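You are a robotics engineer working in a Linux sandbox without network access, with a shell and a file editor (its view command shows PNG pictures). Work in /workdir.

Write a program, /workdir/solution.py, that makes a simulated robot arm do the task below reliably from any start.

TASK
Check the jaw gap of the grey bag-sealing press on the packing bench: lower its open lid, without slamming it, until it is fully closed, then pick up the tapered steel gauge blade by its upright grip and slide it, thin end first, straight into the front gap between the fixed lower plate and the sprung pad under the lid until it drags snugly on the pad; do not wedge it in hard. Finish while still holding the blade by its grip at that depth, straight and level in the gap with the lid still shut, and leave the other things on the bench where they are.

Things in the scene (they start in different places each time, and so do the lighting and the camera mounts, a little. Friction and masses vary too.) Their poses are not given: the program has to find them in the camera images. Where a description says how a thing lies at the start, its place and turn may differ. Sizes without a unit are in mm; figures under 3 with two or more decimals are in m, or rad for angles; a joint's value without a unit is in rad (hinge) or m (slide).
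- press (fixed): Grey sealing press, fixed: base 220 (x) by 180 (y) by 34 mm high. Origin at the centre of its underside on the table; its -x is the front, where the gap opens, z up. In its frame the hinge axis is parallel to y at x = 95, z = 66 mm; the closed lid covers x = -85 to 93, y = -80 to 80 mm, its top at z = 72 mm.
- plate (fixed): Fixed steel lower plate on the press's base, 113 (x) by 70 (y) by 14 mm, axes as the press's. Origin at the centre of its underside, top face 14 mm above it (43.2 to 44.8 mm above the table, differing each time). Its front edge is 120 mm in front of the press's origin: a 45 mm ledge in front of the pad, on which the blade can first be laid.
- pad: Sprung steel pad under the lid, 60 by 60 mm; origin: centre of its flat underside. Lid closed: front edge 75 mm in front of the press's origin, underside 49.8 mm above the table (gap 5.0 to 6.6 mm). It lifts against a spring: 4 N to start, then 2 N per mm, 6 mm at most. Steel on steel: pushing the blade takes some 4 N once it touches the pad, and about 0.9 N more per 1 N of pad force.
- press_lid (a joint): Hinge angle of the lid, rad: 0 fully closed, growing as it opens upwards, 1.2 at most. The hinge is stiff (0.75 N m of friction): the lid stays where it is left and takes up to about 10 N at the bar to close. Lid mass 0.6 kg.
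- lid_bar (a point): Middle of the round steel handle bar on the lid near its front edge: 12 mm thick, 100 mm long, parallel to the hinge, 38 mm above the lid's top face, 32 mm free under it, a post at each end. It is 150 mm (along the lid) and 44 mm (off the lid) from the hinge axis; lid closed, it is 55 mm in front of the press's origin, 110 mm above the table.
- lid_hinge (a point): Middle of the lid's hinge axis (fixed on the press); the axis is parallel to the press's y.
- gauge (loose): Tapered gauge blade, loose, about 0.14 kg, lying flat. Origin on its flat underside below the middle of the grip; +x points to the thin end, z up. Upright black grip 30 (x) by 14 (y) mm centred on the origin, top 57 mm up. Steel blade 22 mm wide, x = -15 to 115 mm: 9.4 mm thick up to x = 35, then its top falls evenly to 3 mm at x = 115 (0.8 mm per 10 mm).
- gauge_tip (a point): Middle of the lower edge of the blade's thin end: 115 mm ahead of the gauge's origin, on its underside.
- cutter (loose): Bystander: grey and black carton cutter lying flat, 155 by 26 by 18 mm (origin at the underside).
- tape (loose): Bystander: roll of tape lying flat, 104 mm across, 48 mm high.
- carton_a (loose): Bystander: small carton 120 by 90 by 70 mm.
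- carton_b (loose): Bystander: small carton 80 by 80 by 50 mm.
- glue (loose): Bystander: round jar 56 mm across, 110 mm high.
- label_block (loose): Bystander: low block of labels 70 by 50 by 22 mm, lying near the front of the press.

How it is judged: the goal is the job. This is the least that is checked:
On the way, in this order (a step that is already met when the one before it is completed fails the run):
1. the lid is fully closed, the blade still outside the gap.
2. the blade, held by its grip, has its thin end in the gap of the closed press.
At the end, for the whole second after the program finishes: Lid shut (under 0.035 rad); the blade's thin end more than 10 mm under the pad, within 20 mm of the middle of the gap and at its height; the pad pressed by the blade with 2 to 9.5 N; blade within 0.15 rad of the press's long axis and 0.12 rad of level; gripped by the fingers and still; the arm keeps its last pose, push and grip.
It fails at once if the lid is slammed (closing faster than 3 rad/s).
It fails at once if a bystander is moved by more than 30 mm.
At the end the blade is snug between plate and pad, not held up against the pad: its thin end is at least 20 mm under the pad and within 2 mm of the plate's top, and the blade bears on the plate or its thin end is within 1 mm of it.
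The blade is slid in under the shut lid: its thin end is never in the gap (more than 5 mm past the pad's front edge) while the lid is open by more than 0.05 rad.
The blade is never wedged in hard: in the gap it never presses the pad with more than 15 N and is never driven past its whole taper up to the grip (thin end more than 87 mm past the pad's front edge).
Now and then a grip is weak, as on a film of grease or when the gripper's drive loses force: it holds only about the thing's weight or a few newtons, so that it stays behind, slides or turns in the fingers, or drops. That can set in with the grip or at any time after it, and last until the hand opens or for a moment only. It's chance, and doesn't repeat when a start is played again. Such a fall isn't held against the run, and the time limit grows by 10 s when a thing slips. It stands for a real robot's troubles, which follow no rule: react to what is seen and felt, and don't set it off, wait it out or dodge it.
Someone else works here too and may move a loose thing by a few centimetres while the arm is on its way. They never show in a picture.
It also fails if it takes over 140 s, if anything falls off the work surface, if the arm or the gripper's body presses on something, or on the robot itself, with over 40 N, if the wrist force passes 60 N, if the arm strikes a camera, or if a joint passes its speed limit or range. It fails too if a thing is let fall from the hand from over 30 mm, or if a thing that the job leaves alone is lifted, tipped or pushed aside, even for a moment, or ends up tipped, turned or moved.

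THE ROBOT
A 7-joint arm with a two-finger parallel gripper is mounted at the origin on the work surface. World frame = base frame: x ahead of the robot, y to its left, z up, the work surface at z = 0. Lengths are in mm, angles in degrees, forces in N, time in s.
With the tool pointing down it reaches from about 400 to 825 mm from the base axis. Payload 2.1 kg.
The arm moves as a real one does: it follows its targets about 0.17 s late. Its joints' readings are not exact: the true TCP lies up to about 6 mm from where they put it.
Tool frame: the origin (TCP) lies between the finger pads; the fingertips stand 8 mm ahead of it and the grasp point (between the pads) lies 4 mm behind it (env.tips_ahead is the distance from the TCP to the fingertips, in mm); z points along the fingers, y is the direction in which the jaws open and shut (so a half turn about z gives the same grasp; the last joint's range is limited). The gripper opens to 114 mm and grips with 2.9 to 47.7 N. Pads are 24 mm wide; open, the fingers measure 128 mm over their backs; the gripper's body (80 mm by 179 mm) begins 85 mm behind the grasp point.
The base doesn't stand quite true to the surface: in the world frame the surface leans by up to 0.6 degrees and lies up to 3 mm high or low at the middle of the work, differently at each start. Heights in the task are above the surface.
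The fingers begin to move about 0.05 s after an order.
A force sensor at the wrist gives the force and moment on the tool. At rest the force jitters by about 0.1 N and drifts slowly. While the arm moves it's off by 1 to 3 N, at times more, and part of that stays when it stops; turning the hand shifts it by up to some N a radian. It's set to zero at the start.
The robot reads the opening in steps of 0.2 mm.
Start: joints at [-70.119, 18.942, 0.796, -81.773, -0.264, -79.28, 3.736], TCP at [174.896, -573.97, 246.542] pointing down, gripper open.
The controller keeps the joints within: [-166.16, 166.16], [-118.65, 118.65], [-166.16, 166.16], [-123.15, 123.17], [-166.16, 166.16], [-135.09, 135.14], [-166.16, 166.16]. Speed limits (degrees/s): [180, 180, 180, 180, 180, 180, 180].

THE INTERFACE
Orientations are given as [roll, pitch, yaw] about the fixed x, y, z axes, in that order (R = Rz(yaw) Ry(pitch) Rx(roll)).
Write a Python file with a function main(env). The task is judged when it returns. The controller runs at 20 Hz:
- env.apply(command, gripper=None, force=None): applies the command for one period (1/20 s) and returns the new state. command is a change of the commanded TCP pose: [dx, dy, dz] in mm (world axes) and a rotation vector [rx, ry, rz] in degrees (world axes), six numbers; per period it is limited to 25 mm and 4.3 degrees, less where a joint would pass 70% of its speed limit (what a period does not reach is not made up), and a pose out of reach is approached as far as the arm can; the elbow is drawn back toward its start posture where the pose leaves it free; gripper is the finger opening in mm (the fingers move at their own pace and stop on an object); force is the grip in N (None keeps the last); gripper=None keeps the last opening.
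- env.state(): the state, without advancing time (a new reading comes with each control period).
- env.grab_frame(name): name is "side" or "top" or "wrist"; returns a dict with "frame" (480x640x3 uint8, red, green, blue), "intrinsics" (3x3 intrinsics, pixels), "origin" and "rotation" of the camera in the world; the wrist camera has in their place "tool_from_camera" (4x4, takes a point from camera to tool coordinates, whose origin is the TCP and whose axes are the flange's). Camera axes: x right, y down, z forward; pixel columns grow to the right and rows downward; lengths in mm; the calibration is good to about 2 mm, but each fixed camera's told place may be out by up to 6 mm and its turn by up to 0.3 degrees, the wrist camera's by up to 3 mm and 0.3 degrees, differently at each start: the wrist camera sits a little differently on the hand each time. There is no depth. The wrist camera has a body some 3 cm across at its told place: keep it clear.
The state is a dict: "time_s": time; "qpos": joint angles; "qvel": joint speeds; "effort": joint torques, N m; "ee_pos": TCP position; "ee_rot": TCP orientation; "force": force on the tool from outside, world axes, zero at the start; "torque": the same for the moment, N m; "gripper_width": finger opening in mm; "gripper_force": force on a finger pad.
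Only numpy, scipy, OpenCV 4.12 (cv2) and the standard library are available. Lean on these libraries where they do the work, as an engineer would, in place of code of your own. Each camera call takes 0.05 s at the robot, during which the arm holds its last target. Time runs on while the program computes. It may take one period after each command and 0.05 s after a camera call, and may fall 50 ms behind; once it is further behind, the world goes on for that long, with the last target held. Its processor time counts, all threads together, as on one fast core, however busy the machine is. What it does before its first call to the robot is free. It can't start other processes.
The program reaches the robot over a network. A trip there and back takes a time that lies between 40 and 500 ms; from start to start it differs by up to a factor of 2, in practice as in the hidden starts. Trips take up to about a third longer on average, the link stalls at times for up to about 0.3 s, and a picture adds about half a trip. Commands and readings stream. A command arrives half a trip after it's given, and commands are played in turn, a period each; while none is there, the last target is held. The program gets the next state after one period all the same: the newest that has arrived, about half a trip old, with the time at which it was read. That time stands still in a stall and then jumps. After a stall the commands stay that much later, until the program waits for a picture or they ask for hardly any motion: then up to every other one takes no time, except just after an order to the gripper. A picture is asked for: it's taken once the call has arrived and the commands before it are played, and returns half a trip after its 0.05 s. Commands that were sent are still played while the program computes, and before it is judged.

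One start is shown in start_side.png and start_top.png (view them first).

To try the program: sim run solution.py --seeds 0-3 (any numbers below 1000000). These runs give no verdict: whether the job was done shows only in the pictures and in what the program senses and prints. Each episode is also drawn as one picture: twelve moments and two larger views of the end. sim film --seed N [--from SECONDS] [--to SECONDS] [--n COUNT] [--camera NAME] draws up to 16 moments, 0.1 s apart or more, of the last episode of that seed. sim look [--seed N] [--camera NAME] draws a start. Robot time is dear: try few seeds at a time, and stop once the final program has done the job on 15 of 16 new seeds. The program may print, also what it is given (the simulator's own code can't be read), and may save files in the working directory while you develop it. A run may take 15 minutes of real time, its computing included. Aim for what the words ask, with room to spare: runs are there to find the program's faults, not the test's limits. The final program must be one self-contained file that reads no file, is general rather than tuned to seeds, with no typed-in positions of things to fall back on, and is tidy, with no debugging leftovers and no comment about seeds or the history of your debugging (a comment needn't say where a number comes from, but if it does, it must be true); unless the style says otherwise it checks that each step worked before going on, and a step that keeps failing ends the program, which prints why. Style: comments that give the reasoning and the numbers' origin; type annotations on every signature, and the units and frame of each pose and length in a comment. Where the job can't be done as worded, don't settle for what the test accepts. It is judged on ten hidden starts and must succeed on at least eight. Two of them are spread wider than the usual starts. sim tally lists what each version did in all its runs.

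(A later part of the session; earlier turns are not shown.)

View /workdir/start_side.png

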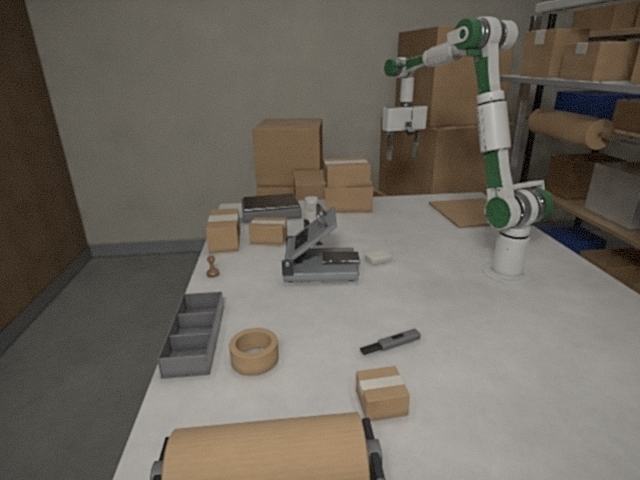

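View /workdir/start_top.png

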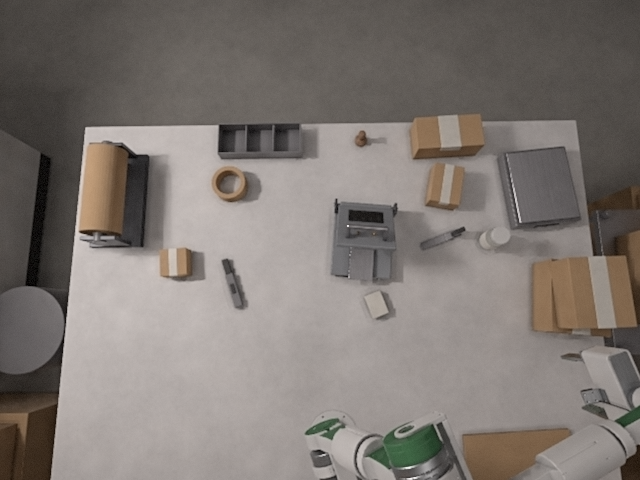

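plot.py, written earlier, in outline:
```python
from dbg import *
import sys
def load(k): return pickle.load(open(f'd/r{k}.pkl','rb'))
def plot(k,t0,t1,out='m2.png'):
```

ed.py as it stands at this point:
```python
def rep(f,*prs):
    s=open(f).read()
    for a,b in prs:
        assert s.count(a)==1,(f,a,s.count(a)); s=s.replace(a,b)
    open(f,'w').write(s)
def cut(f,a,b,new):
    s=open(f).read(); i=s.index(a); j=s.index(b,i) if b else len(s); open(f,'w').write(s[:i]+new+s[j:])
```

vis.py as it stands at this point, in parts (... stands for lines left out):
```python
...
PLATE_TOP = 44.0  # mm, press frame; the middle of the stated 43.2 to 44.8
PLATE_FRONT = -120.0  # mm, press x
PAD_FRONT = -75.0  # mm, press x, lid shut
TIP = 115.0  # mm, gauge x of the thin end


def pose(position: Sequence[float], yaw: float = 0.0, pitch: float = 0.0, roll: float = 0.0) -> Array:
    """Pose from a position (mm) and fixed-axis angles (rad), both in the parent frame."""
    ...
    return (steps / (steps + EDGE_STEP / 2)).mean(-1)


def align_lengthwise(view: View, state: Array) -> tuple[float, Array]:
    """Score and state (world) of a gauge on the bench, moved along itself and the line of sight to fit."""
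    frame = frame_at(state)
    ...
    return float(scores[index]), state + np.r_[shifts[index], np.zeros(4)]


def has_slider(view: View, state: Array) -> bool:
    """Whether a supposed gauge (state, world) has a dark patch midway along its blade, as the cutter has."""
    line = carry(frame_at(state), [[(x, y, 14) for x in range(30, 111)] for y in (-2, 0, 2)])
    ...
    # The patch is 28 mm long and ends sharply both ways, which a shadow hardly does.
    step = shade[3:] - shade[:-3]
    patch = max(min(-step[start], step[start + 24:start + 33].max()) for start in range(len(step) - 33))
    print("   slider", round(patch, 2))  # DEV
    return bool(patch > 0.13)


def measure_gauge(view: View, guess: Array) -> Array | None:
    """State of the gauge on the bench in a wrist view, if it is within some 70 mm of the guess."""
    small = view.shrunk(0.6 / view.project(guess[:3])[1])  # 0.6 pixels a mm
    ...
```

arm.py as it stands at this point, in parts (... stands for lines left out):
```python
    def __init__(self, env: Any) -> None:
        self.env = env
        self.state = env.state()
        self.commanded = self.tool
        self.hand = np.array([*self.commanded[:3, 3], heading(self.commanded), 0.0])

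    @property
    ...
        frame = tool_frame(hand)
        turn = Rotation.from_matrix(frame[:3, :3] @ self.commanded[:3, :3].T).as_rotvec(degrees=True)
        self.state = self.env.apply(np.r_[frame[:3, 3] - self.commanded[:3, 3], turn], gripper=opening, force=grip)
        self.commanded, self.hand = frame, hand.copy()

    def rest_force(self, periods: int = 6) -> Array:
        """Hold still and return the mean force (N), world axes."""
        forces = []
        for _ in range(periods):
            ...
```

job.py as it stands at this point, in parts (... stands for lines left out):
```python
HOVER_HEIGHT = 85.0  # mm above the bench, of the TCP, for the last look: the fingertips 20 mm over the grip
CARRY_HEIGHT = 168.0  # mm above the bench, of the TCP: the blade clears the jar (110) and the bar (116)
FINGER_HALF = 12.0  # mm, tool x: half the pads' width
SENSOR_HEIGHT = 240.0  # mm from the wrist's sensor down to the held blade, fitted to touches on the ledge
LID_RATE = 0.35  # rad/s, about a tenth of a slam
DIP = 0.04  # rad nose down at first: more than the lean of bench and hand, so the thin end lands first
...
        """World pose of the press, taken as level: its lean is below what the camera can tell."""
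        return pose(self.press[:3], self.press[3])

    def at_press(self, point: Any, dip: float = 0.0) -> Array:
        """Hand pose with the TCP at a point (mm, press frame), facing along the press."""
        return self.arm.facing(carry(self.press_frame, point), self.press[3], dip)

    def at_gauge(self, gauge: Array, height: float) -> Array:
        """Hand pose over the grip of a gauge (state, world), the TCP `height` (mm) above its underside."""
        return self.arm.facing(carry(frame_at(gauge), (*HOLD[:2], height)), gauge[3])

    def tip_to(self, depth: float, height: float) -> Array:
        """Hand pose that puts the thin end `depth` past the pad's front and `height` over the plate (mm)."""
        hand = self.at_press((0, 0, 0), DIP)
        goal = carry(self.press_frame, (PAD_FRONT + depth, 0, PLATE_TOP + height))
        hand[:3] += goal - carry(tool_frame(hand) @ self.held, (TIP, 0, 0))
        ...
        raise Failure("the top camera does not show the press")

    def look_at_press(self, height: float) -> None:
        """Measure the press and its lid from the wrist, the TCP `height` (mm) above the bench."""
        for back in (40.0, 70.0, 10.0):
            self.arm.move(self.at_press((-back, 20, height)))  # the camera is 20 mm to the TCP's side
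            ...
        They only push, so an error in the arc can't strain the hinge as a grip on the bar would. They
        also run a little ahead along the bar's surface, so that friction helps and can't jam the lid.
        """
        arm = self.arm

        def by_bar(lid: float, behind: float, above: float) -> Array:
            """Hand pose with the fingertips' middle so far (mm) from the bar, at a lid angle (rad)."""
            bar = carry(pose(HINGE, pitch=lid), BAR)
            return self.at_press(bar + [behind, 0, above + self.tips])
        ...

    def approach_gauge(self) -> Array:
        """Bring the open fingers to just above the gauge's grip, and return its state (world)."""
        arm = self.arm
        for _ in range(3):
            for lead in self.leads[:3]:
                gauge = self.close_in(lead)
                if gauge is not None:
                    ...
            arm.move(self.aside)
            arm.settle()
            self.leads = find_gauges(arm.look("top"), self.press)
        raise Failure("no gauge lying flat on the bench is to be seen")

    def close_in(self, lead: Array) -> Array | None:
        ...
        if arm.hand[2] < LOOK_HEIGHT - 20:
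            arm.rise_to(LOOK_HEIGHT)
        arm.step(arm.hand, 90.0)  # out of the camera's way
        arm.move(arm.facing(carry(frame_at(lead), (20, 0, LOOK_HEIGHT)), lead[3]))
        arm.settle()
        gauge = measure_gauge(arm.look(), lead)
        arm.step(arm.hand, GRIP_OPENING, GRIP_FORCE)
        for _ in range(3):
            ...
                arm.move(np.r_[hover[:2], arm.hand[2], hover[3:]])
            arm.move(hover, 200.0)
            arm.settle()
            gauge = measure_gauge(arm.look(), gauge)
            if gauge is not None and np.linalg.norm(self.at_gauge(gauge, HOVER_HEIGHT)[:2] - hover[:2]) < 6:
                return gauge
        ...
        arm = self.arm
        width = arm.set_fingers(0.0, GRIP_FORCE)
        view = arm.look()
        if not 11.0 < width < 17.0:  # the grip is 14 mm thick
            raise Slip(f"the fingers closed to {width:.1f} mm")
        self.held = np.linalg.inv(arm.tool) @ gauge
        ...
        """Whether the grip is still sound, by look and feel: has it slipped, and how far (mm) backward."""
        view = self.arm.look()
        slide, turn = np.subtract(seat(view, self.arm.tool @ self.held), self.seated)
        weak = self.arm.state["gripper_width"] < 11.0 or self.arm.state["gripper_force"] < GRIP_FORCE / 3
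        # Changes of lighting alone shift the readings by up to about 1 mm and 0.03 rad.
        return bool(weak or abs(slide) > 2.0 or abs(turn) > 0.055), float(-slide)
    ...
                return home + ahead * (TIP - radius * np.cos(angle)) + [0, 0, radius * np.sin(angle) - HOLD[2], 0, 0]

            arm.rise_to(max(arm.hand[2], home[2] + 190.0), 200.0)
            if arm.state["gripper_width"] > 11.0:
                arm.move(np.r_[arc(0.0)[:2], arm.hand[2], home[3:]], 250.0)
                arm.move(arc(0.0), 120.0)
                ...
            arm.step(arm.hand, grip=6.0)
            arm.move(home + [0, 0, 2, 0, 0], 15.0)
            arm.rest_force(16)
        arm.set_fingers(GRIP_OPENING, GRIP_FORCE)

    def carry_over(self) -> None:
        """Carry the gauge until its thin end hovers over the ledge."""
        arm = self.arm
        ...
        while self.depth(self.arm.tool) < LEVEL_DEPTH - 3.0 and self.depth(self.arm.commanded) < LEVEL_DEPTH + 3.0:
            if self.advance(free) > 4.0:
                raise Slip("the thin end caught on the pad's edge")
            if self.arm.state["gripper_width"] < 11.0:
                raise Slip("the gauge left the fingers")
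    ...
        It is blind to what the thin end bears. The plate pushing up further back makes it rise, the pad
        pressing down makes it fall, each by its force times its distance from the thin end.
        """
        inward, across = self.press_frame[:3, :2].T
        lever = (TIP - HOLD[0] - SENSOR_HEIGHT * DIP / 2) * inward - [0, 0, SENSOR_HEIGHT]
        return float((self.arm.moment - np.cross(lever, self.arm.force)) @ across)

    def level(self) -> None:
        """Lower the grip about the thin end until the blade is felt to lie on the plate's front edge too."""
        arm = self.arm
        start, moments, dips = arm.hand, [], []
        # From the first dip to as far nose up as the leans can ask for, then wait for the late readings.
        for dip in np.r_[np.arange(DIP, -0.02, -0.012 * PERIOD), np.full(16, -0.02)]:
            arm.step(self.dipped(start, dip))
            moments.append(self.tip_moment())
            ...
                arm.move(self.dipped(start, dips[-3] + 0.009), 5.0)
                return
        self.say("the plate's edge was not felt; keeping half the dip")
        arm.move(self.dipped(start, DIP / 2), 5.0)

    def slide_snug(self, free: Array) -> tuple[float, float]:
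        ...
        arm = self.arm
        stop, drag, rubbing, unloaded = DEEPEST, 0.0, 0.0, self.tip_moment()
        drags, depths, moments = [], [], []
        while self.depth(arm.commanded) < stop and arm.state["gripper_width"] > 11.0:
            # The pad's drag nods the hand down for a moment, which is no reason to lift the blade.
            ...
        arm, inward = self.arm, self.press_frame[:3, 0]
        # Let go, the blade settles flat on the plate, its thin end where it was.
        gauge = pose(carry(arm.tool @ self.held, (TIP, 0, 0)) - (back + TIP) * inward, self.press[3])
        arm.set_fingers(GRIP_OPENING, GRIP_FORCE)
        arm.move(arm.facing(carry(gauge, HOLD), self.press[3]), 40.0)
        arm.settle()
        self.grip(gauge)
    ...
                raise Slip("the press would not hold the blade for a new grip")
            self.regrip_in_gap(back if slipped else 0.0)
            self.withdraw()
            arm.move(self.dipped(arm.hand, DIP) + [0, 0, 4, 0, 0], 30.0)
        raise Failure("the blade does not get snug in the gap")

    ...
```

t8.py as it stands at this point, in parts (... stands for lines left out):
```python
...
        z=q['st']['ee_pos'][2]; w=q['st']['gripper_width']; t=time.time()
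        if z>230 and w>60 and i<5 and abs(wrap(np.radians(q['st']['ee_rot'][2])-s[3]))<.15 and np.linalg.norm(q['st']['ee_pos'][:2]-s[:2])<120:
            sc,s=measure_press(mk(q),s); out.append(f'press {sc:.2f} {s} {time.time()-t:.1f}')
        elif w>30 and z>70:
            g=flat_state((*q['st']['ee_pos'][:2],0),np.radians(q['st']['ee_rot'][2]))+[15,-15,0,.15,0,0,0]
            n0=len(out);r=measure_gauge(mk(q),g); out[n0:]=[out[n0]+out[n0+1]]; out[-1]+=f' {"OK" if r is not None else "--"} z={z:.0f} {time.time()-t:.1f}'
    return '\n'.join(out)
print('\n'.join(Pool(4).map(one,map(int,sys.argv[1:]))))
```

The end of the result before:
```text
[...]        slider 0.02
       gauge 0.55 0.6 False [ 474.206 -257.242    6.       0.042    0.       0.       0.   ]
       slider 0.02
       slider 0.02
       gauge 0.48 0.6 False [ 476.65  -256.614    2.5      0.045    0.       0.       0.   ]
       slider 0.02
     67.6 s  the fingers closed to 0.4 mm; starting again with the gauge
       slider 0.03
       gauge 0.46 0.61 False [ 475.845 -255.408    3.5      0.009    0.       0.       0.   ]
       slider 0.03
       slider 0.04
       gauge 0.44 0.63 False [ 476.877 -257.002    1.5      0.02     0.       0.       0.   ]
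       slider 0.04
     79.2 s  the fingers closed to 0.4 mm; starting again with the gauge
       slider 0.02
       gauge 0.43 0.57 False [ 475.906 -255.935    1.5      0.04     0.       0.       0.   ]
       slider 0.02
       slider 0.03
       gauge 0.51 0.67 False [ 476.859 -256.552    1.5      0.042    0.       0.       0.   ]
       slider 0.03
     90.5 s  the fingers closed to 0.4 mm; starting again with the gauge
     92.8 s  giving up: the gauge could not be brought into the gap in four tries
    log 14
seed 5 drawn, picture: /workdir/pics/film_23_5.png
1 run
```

```bash
cd /workdir; python3 -c "
from plot import *
plot(13,60,106); pics(14,[7,8,9,10,11,12,13,14,15])"
```

View /workdir/m.png

View /workdir/m2.png

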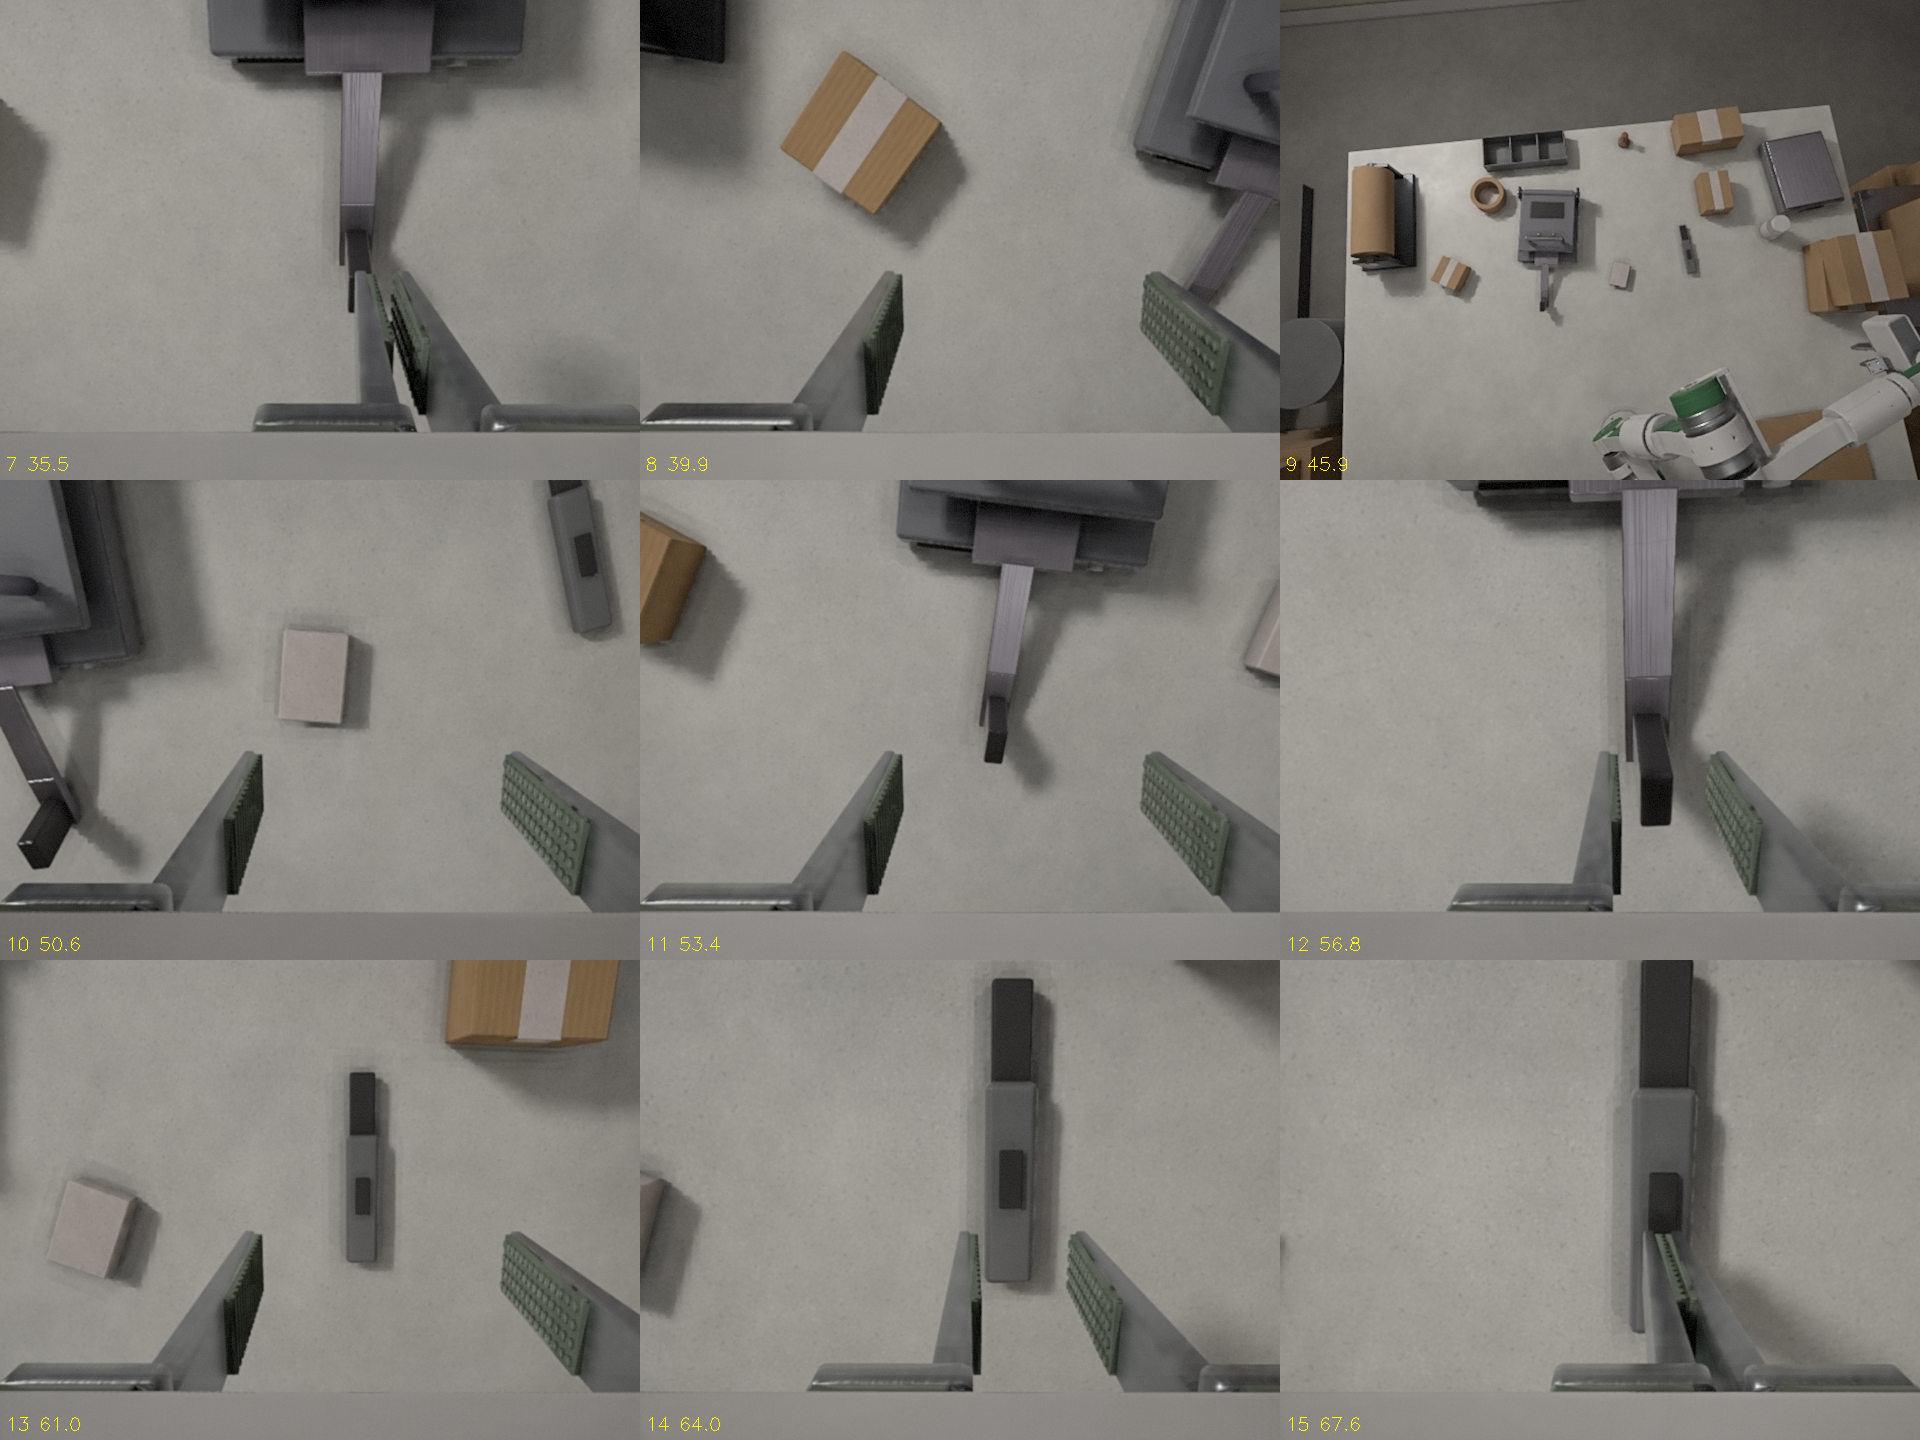

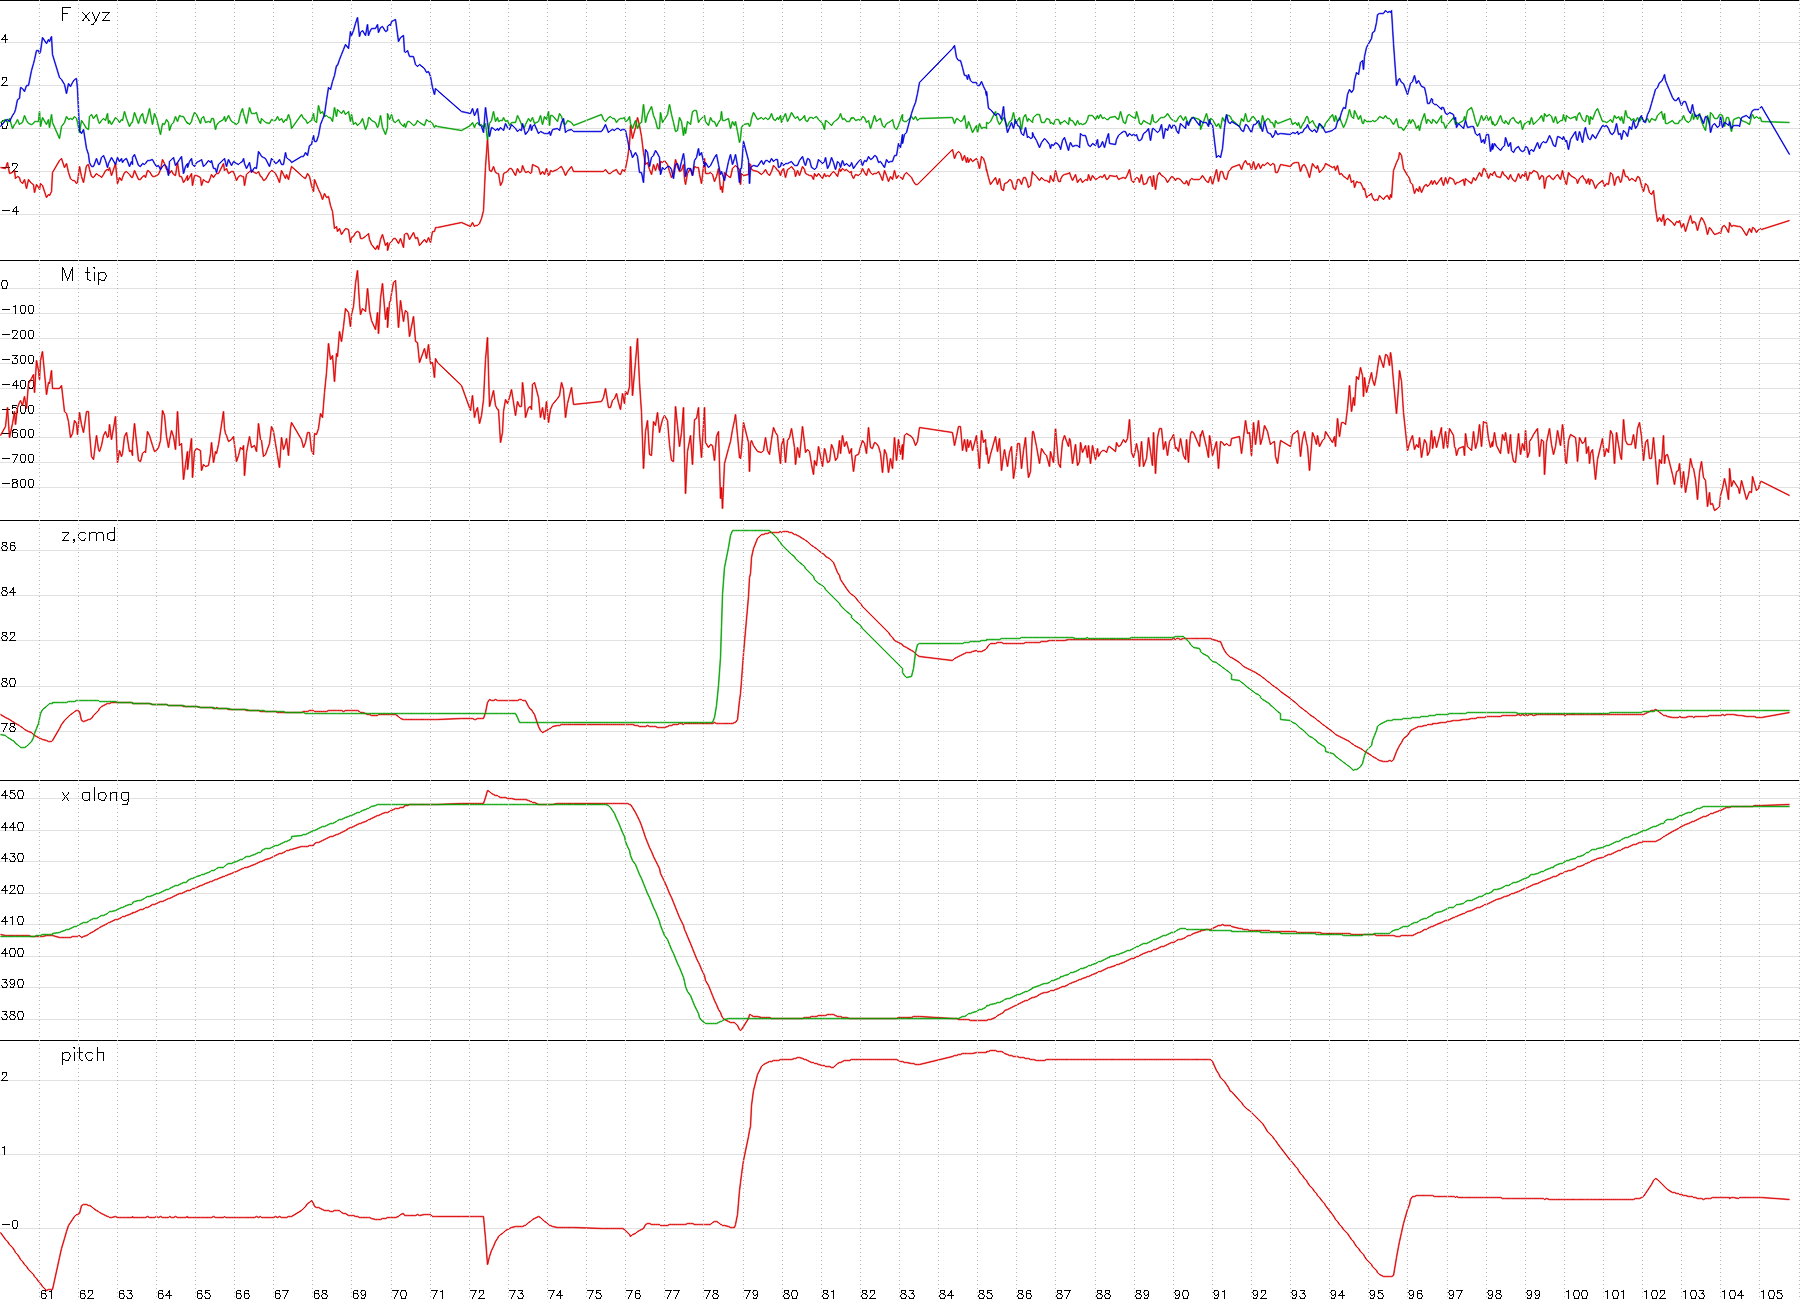

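```bash
cd /workdir; python3 - <<'E'
from ed import *
cut('vis.py','def align_lengthwise','def has_slider','''def align_lengthwise(view: View, state: Array, leaning: bool) -> tuple[float, Array]:
    """Score and state (world) of the gauge, slid along itself until its cross edges fit best.

    Lying flat, its height is fitted too. Leaning, its heel stays on the bench and its slope is fitted.
    """
    frame = frame_at(state)
    if leaning:
        heel = carry(frame, HEEL)
        variants = [np.r_[heel - carry(pose((0, 0, 0), state[3], pitch), HEEL), state[3], pitch, 0, 0]
                    for pitch in np.arange(-0.6, -0.15, 0.01)]
        odds = np.ones(len(variants))
    else:
        sight, heights = view.camera[:3, 3] - carry(frame, (35, 0, 9.4)), np.arange(-10.0, 10.1, 0.5)
        variants = [state + np.r_[(height - state[2]) * sight / sight[2], np.zeros(4)] for height in heights]
        odds = 1 - 0.1 * (heights / 10) ** 2  # the bench is near z = 0
    ahead = np.array([np.cos(state[3]), np.sin(state[3]), 0.0])
    shifts = np.arange(-40.0, 40.1, 0.25)[:, None] * ahead
    edges = np.array([carry(frame_at(variant), CROSS_EDGES) for variant in variants])
    scores = cross_scores(view, edges + shifts[:, None, None, None], ahead) * odds
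    row, column = np.unravel_index(scores.argmax(), scores.shape)
    return float(scores[row, column]), variants[column] + np.r_[shifts[row], np.zeros(4)]


''')
cut('vis.py','def measure_gauge','def seat(','''def measure_gauge(view: View, guess: Array, press: Array) -> Array | None:
    """State of the gauge in a wrist view, if it is within some 70 mm of the guess. All states are world.

    It lies flat on the bench, or, if it was dropped at the press, leans on that with its thin end.
    """
    small = view.shrunk(0.6 / view.project(guess[:3])[1])  # 0.6 pixels a mm
    maps, turns = edge_maps(small), np.arange(-0.7, 0.71, 0.04)
    spread, reaches = np.array([10, 10, 3, 0.1, 0, 0, 0]), (6, 4, 3, 2, 2)

    def refine(starts: Sequence[Array], leaning: bool) -> tuple[float, Array]:
        """Cross edges' score and state from the best of some rough states."""
        free = spread * [1, 1, not leaning, 1, 0, 0, 0]
        return align_lengthwise(view, best(fit(view, GAUGE, start, free, reaches) for start in starts)[1], leaning)

    flat = flat_state((*guess[:2], press[2]), guess[3])
    _, near = search(small, maps, GAUGE, nearby(flat, turns), 42)
    spot = small.project(carry(frame_at(near), GAUGE.corners[2].mean(0)))[0]
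    # A blade in shadow may have been read the wrong way round from afar: also try all turns about the grip.
    across, state = refine([near, match_at(small, maps, GAUGE, spot)[1], flat], False)
    if np.linalg.norm(carry(frame_at(flat), (TIP, 0, 0)) - carry(frame_at(press), (PLATE_FRONT, 0, 0))) < 90:
        slope = np.arcsin(PLATE_TOP / (TIP - HEEL[0] - 10))  # with 10 mm of the blade over the ledge
        sloped = flat + [0, 0, -HEEL[0] * np.sin(slope), 0, -slope, 0, 0]
        across, state = best([(across, state), refine([search(small, maps, GAUGE, nearby(sloped, turns), 42)[1]], True)])
    score, state = fit(view, GAUGE, state, np.array([1, 1, 0, 0.02, 0, 0, 0]), (3, 2, 2))

    # The cutter passes for a gauge fairly well, either way round, but then its own outline fits better.
    middle = carry(frame_at(state), (50, 0, 0)) * [1, 1, 0]
    cutters = [search(small, maps, CUTTER, nearby(flat_state(middle - carry(pose((0, 0, 0), yaw), (30, 0, 0)), yaw),
                                                  np.arange(-0.12, 0.13, 0.04)), 36)[1]
               for yaw in (state[3], state[3] + np.pi)]
    rival, _ = best(fit(view, CUTTER, start, spread, reaches) for start in cutters)
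    print("   gauge", round(score, 2), round(across, 2), round(rival, 2), has_slider(view, state), state[:5])  # DEV
    # The gauge scores about 0.7 on both counts, things other than the cutter 0.5 at most.
    return state if score > max(0.42, rival) and across > 0.55 and not has_slider(view, state) else None


''')
rep('vis.py',('''    print("   slider", round(patch, 2))  # DEV
''',''),("TIP = 115.0  # mm, gauge x of the thin end\n","TIP = 115.0  # mm, gauge x of the thin end\nHEEL = np.array([-15.0, 0.0, 0.0])  # mm, gauge frame: the lower edge of the thick end\n"))
rep('arm.py',('''        self.commanded = self.tool
        self.hand = np.array([*''','''        self.last_full = self.state  # the last reading with the fingers a grip's thickness apart
        self.commanded = self.tool
        self.hand = np.array([*'''),
('''        self.commanded, self.hand = frame, hand.copy()
''','''        self.commanded, self.hand = frame, hand.copy()
        if not self.empty:
            self.last_full = self.state
'''),
('''    @property
    def time(''','''    @property
    def empty(self) -> bool:
        """Whether the fingers are closer together than the gauge's 14 mm grip would let them be."""
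        return self.state["gripper_width"] < 11.0

    @property
    def time('''))
s=open('job.py').read()
s=s.replace('self.arm.state["gripper_width"] < 11.0','self.arm.empty').replace('arm.state["gripper_width"] > 11.0','not arm.empty')
open('job.py','w').write(s)
rep('job.py',("measure_gauge(arm.look(), lead)","measure_gauge(arm.look(), lead, self.press)"),("measure_gauge(arm.look(), gauge)","measure_gauge(arm.look(), gauge, self.press)"),
("carry(frame_at(gauge), (*HOLD[:2], height)), gauge[3])","carry(frame_at(gauge), HOLD) + [0, 0, height - HOLD[2]], gauge[3])"),
('the TCP `height` (mm) above its underside."""','the TCP `height` (mm) above the bench."""'),
("carry(frame_at(lead), (20, 0, LOOK_HEIGHT))","carry(pose(lead[:3], lead[3]), (20, 0, LOOK_HEIGHT))"),
("self.at_press((0, 0, 0), DIP)","self.at_press((0, 0, 0), self.first_dip)"),
("self.dipped(arm.hand, DIP) +","self.dipped(arm.hand, self.first_dip) +"),
('''    def at_press(self''','''    @property
    def slope(self) -> float:
        """How far (rad) the blade points up in the fingers: 0, unless it leant on the press when gripped."""
        return float(np.arctan2(-self.held[2, 0], self.held[0, 0]))

    @property
    def first_dip(self) -> float:
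        """Dip (rad) of the hand at which the thin end lands first; a slope is known to about a tenth."""
        return 1.1 * self.slope + DIP

    def at_press(self'''),
("if not 11.0 < width < 17.0:  # the grip is 14 mm thick","if arm.empty or width > 17.0:"),
("SENSOR_HEIGHT = 240.0  # mm from the wrist's sensor down to the held blade, fitted to touches on the ledge","SENSOR = np.array([0.0, 0.0, -202.0])  # mm, tool frame, of the wrist's sensor; fitted to touches on the ledge"),
('''        inward, across = self.press_frame[:3, :2].T
        lever = (TIP - HOLD[0] - SENSOR_HEIGHT * DIP / 2) * inward - [0, 0, SENSOR_HEIGHT]
        return float((self.arm.moment - np.cross(lever, self.arm.force)) @ across)
''','''        arm = self.arm
        lever = carry(arm.tool @ self.held, (TIP, 0, 0)) - carry(arm.tool, SENSOR)
        return float((arm.moment - np.cross(lever, arm.force)) @ self.press_frame[:3, 1])
'''),
('''        start, moments, dips = arm.hand, [], []
''','''        start, last, moments, dips = arm.hand, 0.9 * self.slope - 0.02, [], []
'''),
("np.r_[np.arange(DIP, -0.02, -0.012 * PERIOD), np.full(16, -0.02)]","np.r_[np.arange(start[4], last, -0.012 * PERIOD), np.full(16, last)]"),
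("self.dipped(start, DIP / 2)","self.dipped(start, self.slope + DIP / 2)"),
('''        arm.set_fingers(GRIP_OPENING, GRIP_FORCE)

    def carry_over''','''        if arm.empty:  # it fell: look first where the fingers lost it
            lost = frame_of(arm.last_full["ee_pos"], arm.last_full["ee_rot"])
            self.leads.insert(0, flat_state((*lost[:2, 3], self.press[2]), heading(lost)))
        arm.set_fingers(GRIP_OPENING, GRIP_FORCE)

    def carry_over'''),
("no gauge lying flat on the bench is to be seen","no gauge with its grip upright is to be seen"))
s=open('t8.py').read()
s=s.replace("n0=len(out);r=measure_gauge(mk(q),g); out[n0:]=[out[n0]+out[n0+1]]; out[-1]+=","r=measure_gauge(mk(q),g,s); out[-1]+=").replace("elif w>30 and z>70:","elif w>30 and z>70 and abs(q['st']['ee_rot'][1])<1:")
open('t8.py','w').write(s)
E
OMP_NUM_THREADS=1 python3 t8.py 0 1 2 3 4 6 7 8 9 10 11 12 13 14 | grep 'gauge\|=='
```

```text
== 0
   gauge 0.67 0.76 0.42 False [ 437.264 -120.81    -2.      -1.307    0.   ] OK z=200 0.6
   gauge 0.77 0.82 0.53 False [ 437.437 -121.344    0.       4.99     0.   ] OK z=84 0.4
== 1
   gauge 0.62 0.71 0.42 False [ 432.838 -434.626   -1.5      2.526    0.   ] OK z=200 0.7
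   gauge 0.67 0.78 0.39 False [ 433.513 -434.672   -5.5      2.527    0.   ] OK z=83 0.7
== 2
   gauge 0.65 0.75 0.37 False [ 463.904 -197.626   -4.5      4.359    0.   ] OK z=200 0.8
   gauge 0.69 0.82 0.4 False [ 464.707 -198.102   -3.5      4.362    0.   ] OK z=85 0.5
== 3
   gauge 0.44 0.46 0.74 True [493.379 317.416   5.     -2.509   0.   ] -- z=200 0.7
   gauge 0.78 0.71 0.51 False [ 500.625 -269.727   -2.       2.028    0.   ] OK z=200 0.6
   gauge 0.63 0.48 0.8 False [428.989 273.965   8.      0.628   0.   ] -- z=200 0.6
   gauge 0.71 0.7 0.45 False [ 501.031 -269.429   -2.       2.027    0.   ] OK z=200 0.6
   gauge 0.64 0.76 0.43 False [ 502.897 -270.169   -3.       2.03     0.   ] OK z=83 0.4
== 4
   gauge 0.69 0.7 0.4 False [ 579.836 -268.196   -0.5      2.556    0.   ] OK z=200 0.6
   gauge 0.71 0.76 0.28 False [ 579.931 -268.202   -1.       2.557    0.   ] OK z=84 0.6
   gauge 0.19 0.25 0.26 False [765.846 324.256  -2.     -1.688   0.   ] -- z=200 0.6
   gauge 0.49 0.31 0.45 False [440.369 305.602  -0.5     2.609   0.   ] -- z=200 0.6
   gauge 0.69 0.71 0.49 False [ 579.627 -268.208    0.5      2.557    0.   ] OK z=200 0.6
   gauge 0.71 0.76 0.33 False [ 579.904 -268.271   -1.       2.557    0.   ] OK z=85 0.6
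   gauge 0.17 0.44 0.18 False [757.189 351.63    3.      4.503   0.   ] -- z=200 0.5
   gauge 0.3 0.5 0.35 False [518.937 -57.191   3.5     4.85    0.   ] -- z=200 0.6
   gauge 0.71 0.71 0.47 False [ 579.595 -268.296    0.5      2.557    0.   ] OK z=200 0.6
   gauge 0.7 0.77 0.31 False [ 579.968 -268.189   -1.       2.558    0.   ] OK z=85 0.6
   gauge 0.25 0.63 0.34 False [530.424 -35.044   2.5     4.94    0.   ] -- z=200 0.6
   gauge 0.21 0.26 0.24 False [766.624 328.609  -3.     -1.694   0.   ] -- z=200 0.6
== 6
   gauge 0.46 0.33 0.33 False [ 592.793 -680.345   -2.5      1.658    0.   ] -- z=200 0.8
   gauge 0.68 0.71 0.48 False [ 543.259 -261.475    3.       1.312    0.   ] OK z=200 0.5
   gauge 0.63 0.77 0.34 False [ 544.783 -262.297    3.       1.314    0.   ] OK z=85 0.5
== 7
   gauge 0.56 0.46 0.83 True [494.692 318.079  10.      3.771   0.   ] -- z=230 0.9
   gauge 0.74 0.69 0.48 False [ 500.952 -269.197   -2.5      2.03     0.   ] OK z=230 0.7
   gauge 0.71 0.74 0.43 False [ 501.476 -269.723   -4.       2.029    0.   ] OK z=84 0.7
== 8
   gauge 0.7 0.72 0.41 False [ 572.885 -292.821   -0.5      2.558    0.   ] OK z=230 0.8
   gauge 0.59 0.7 0.27 False [ 579.919 -268.199   -1.       2.554    0.   ] OK z=85 0.5
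   gauge 0.7 0.76 0.44 False [ 579.873 -268.227   -0.5      2.557    0.   ] OK z=84 0.5
== 9
   gauge 0.81 0.77 0.46 False [549.445 207.547  -2.5     0.545   0.   ] OK z=230 0.4
   gauge 0.72 0.81 0.45 False [549.485 207.891  -3.      0.539   0.   ] OK z=83 0.4
== 10
   gauge 0.75 0.69 0.47 False [373.492 374.709  -3.      0.076   0.   ] OK z=230 0.6
   gauge 0.79 0.73 0.3 False [373.331 373.854  -3.      0.08    0.   ] OK z=84 0.4
   gauge 0.75 0.68 0.56 False [372.708 376.575  -5.      0.079   0.   ] OK z=229 0.4
   gauge 0.74 0.76 0.37 False [373.736 376.662  -2.      0.083   0.   ] OK z=83 0.4
== 11
   gauge 0.64 0.72 0.54 False [ 575.307 -328.016    0.5      1.592    0.   ] OK z=230 0.8
   gauge 0.16 0.37 0.26 False [423.551  39.716   4.      0.39    0.   ] -- z=230 0.7
   gauge 0.58 0.46 0.48 True [464.116 270.957  -4.      2.877   0.   ] -- z=230 0.7
   gauge 0.69 0.79 0.53 False [ 575.019 -327.942   -1.       1.583    0.   ] OK z=230 0.7
   gauge 0.67 0.76 0.37 False [ 575.917 -327.732   -3.       1.584    0.   ] OK z=84 0.7
   gauge 0.63 0.82 0.36 False [ 576.117 -327.673   -2.       1.584    0.   ] OK z=83 0.7
== 12
   gauge 0.71 0.7 0.54 False [497.232 275.048  -1.5     4.366   0.   ] OK z=230 0.7
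   gauge 0.67 0.8 0.4 False [497.291 274.842  -1.      4.368   0.   ] OK z=85 0.6
   gauge 0.77 0.64 0.48 False [525.343 185.464  -1.     -1.641   0.   ] OK z=233 0.6
   gauge 0.8 0.83 0.36 False [525.77  185.888  -1.     -1.643   0.   ] OK z=85 0.9
== 13
   gauge 0.65 0.74 0.55 False [ 575.303 -327.988    0.       1.59     0.   ] OK z=230 0.5
   gauge 0.64 0.84 0.4 False [ 575.984 -327.679   -2.       1.581    0.   ] OK z=85 0.4
== 14
   gauge 0.75 0.7 0.47 False [449.46  357.956   0.      0.115   0.   ] OK z=230 0.5
   gauge 0.81 0.77 0.32 False [450.624 358.028   0.      0.115   0.   ] OK z=85 0.4
   gauge 0.33 0.46 0.46 False [539.791 392.581  -2.5     2.607   0.   ] -- z=230 0.4
   gauge 0.15 0.37 0.28 False [462.158 -80.858  -0.5     5.946   0.   ] -- z=230 0.4
   gauge 0.68 0.82 0.52 False [406.739 192.392   5.076  -0.142  -0.41 ] OK z=230 0.6
   gauge 0.67 0.8 0.44 False [405.198 192.555   3.529  -0.15   -0.3  ] OK z=87 0.6
   gauge 0.42 0.59 0.69 False [ 474.395 -253.542   -3.5     -0.045    0.   ] -- z=230 0.4
   gauge 0.48 0.6 0.6 False [ 476.754 -256.629    2.       0.045    0.   ] -- z=90 0.4
   gauge 0.46 0.61 0.65 False [ 475.67  -255.838    0.5      0.039    0.   ] -- z=233 0.4
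   gauge 0.42 0.64 0.63 False [ 476.889 -256.66     1.5      0.044    0.   ] -- z=89 0.4
   gauge 0.44 0.57 0.65 False [ 475.896 -255.872    1.5      0.039    0.   ] -- z=232 0.5
   gauge 0.51 0.67 0.64 False [ 476.932 -256.57     1.       0.042    0.   ] -- z=87 0.5
```

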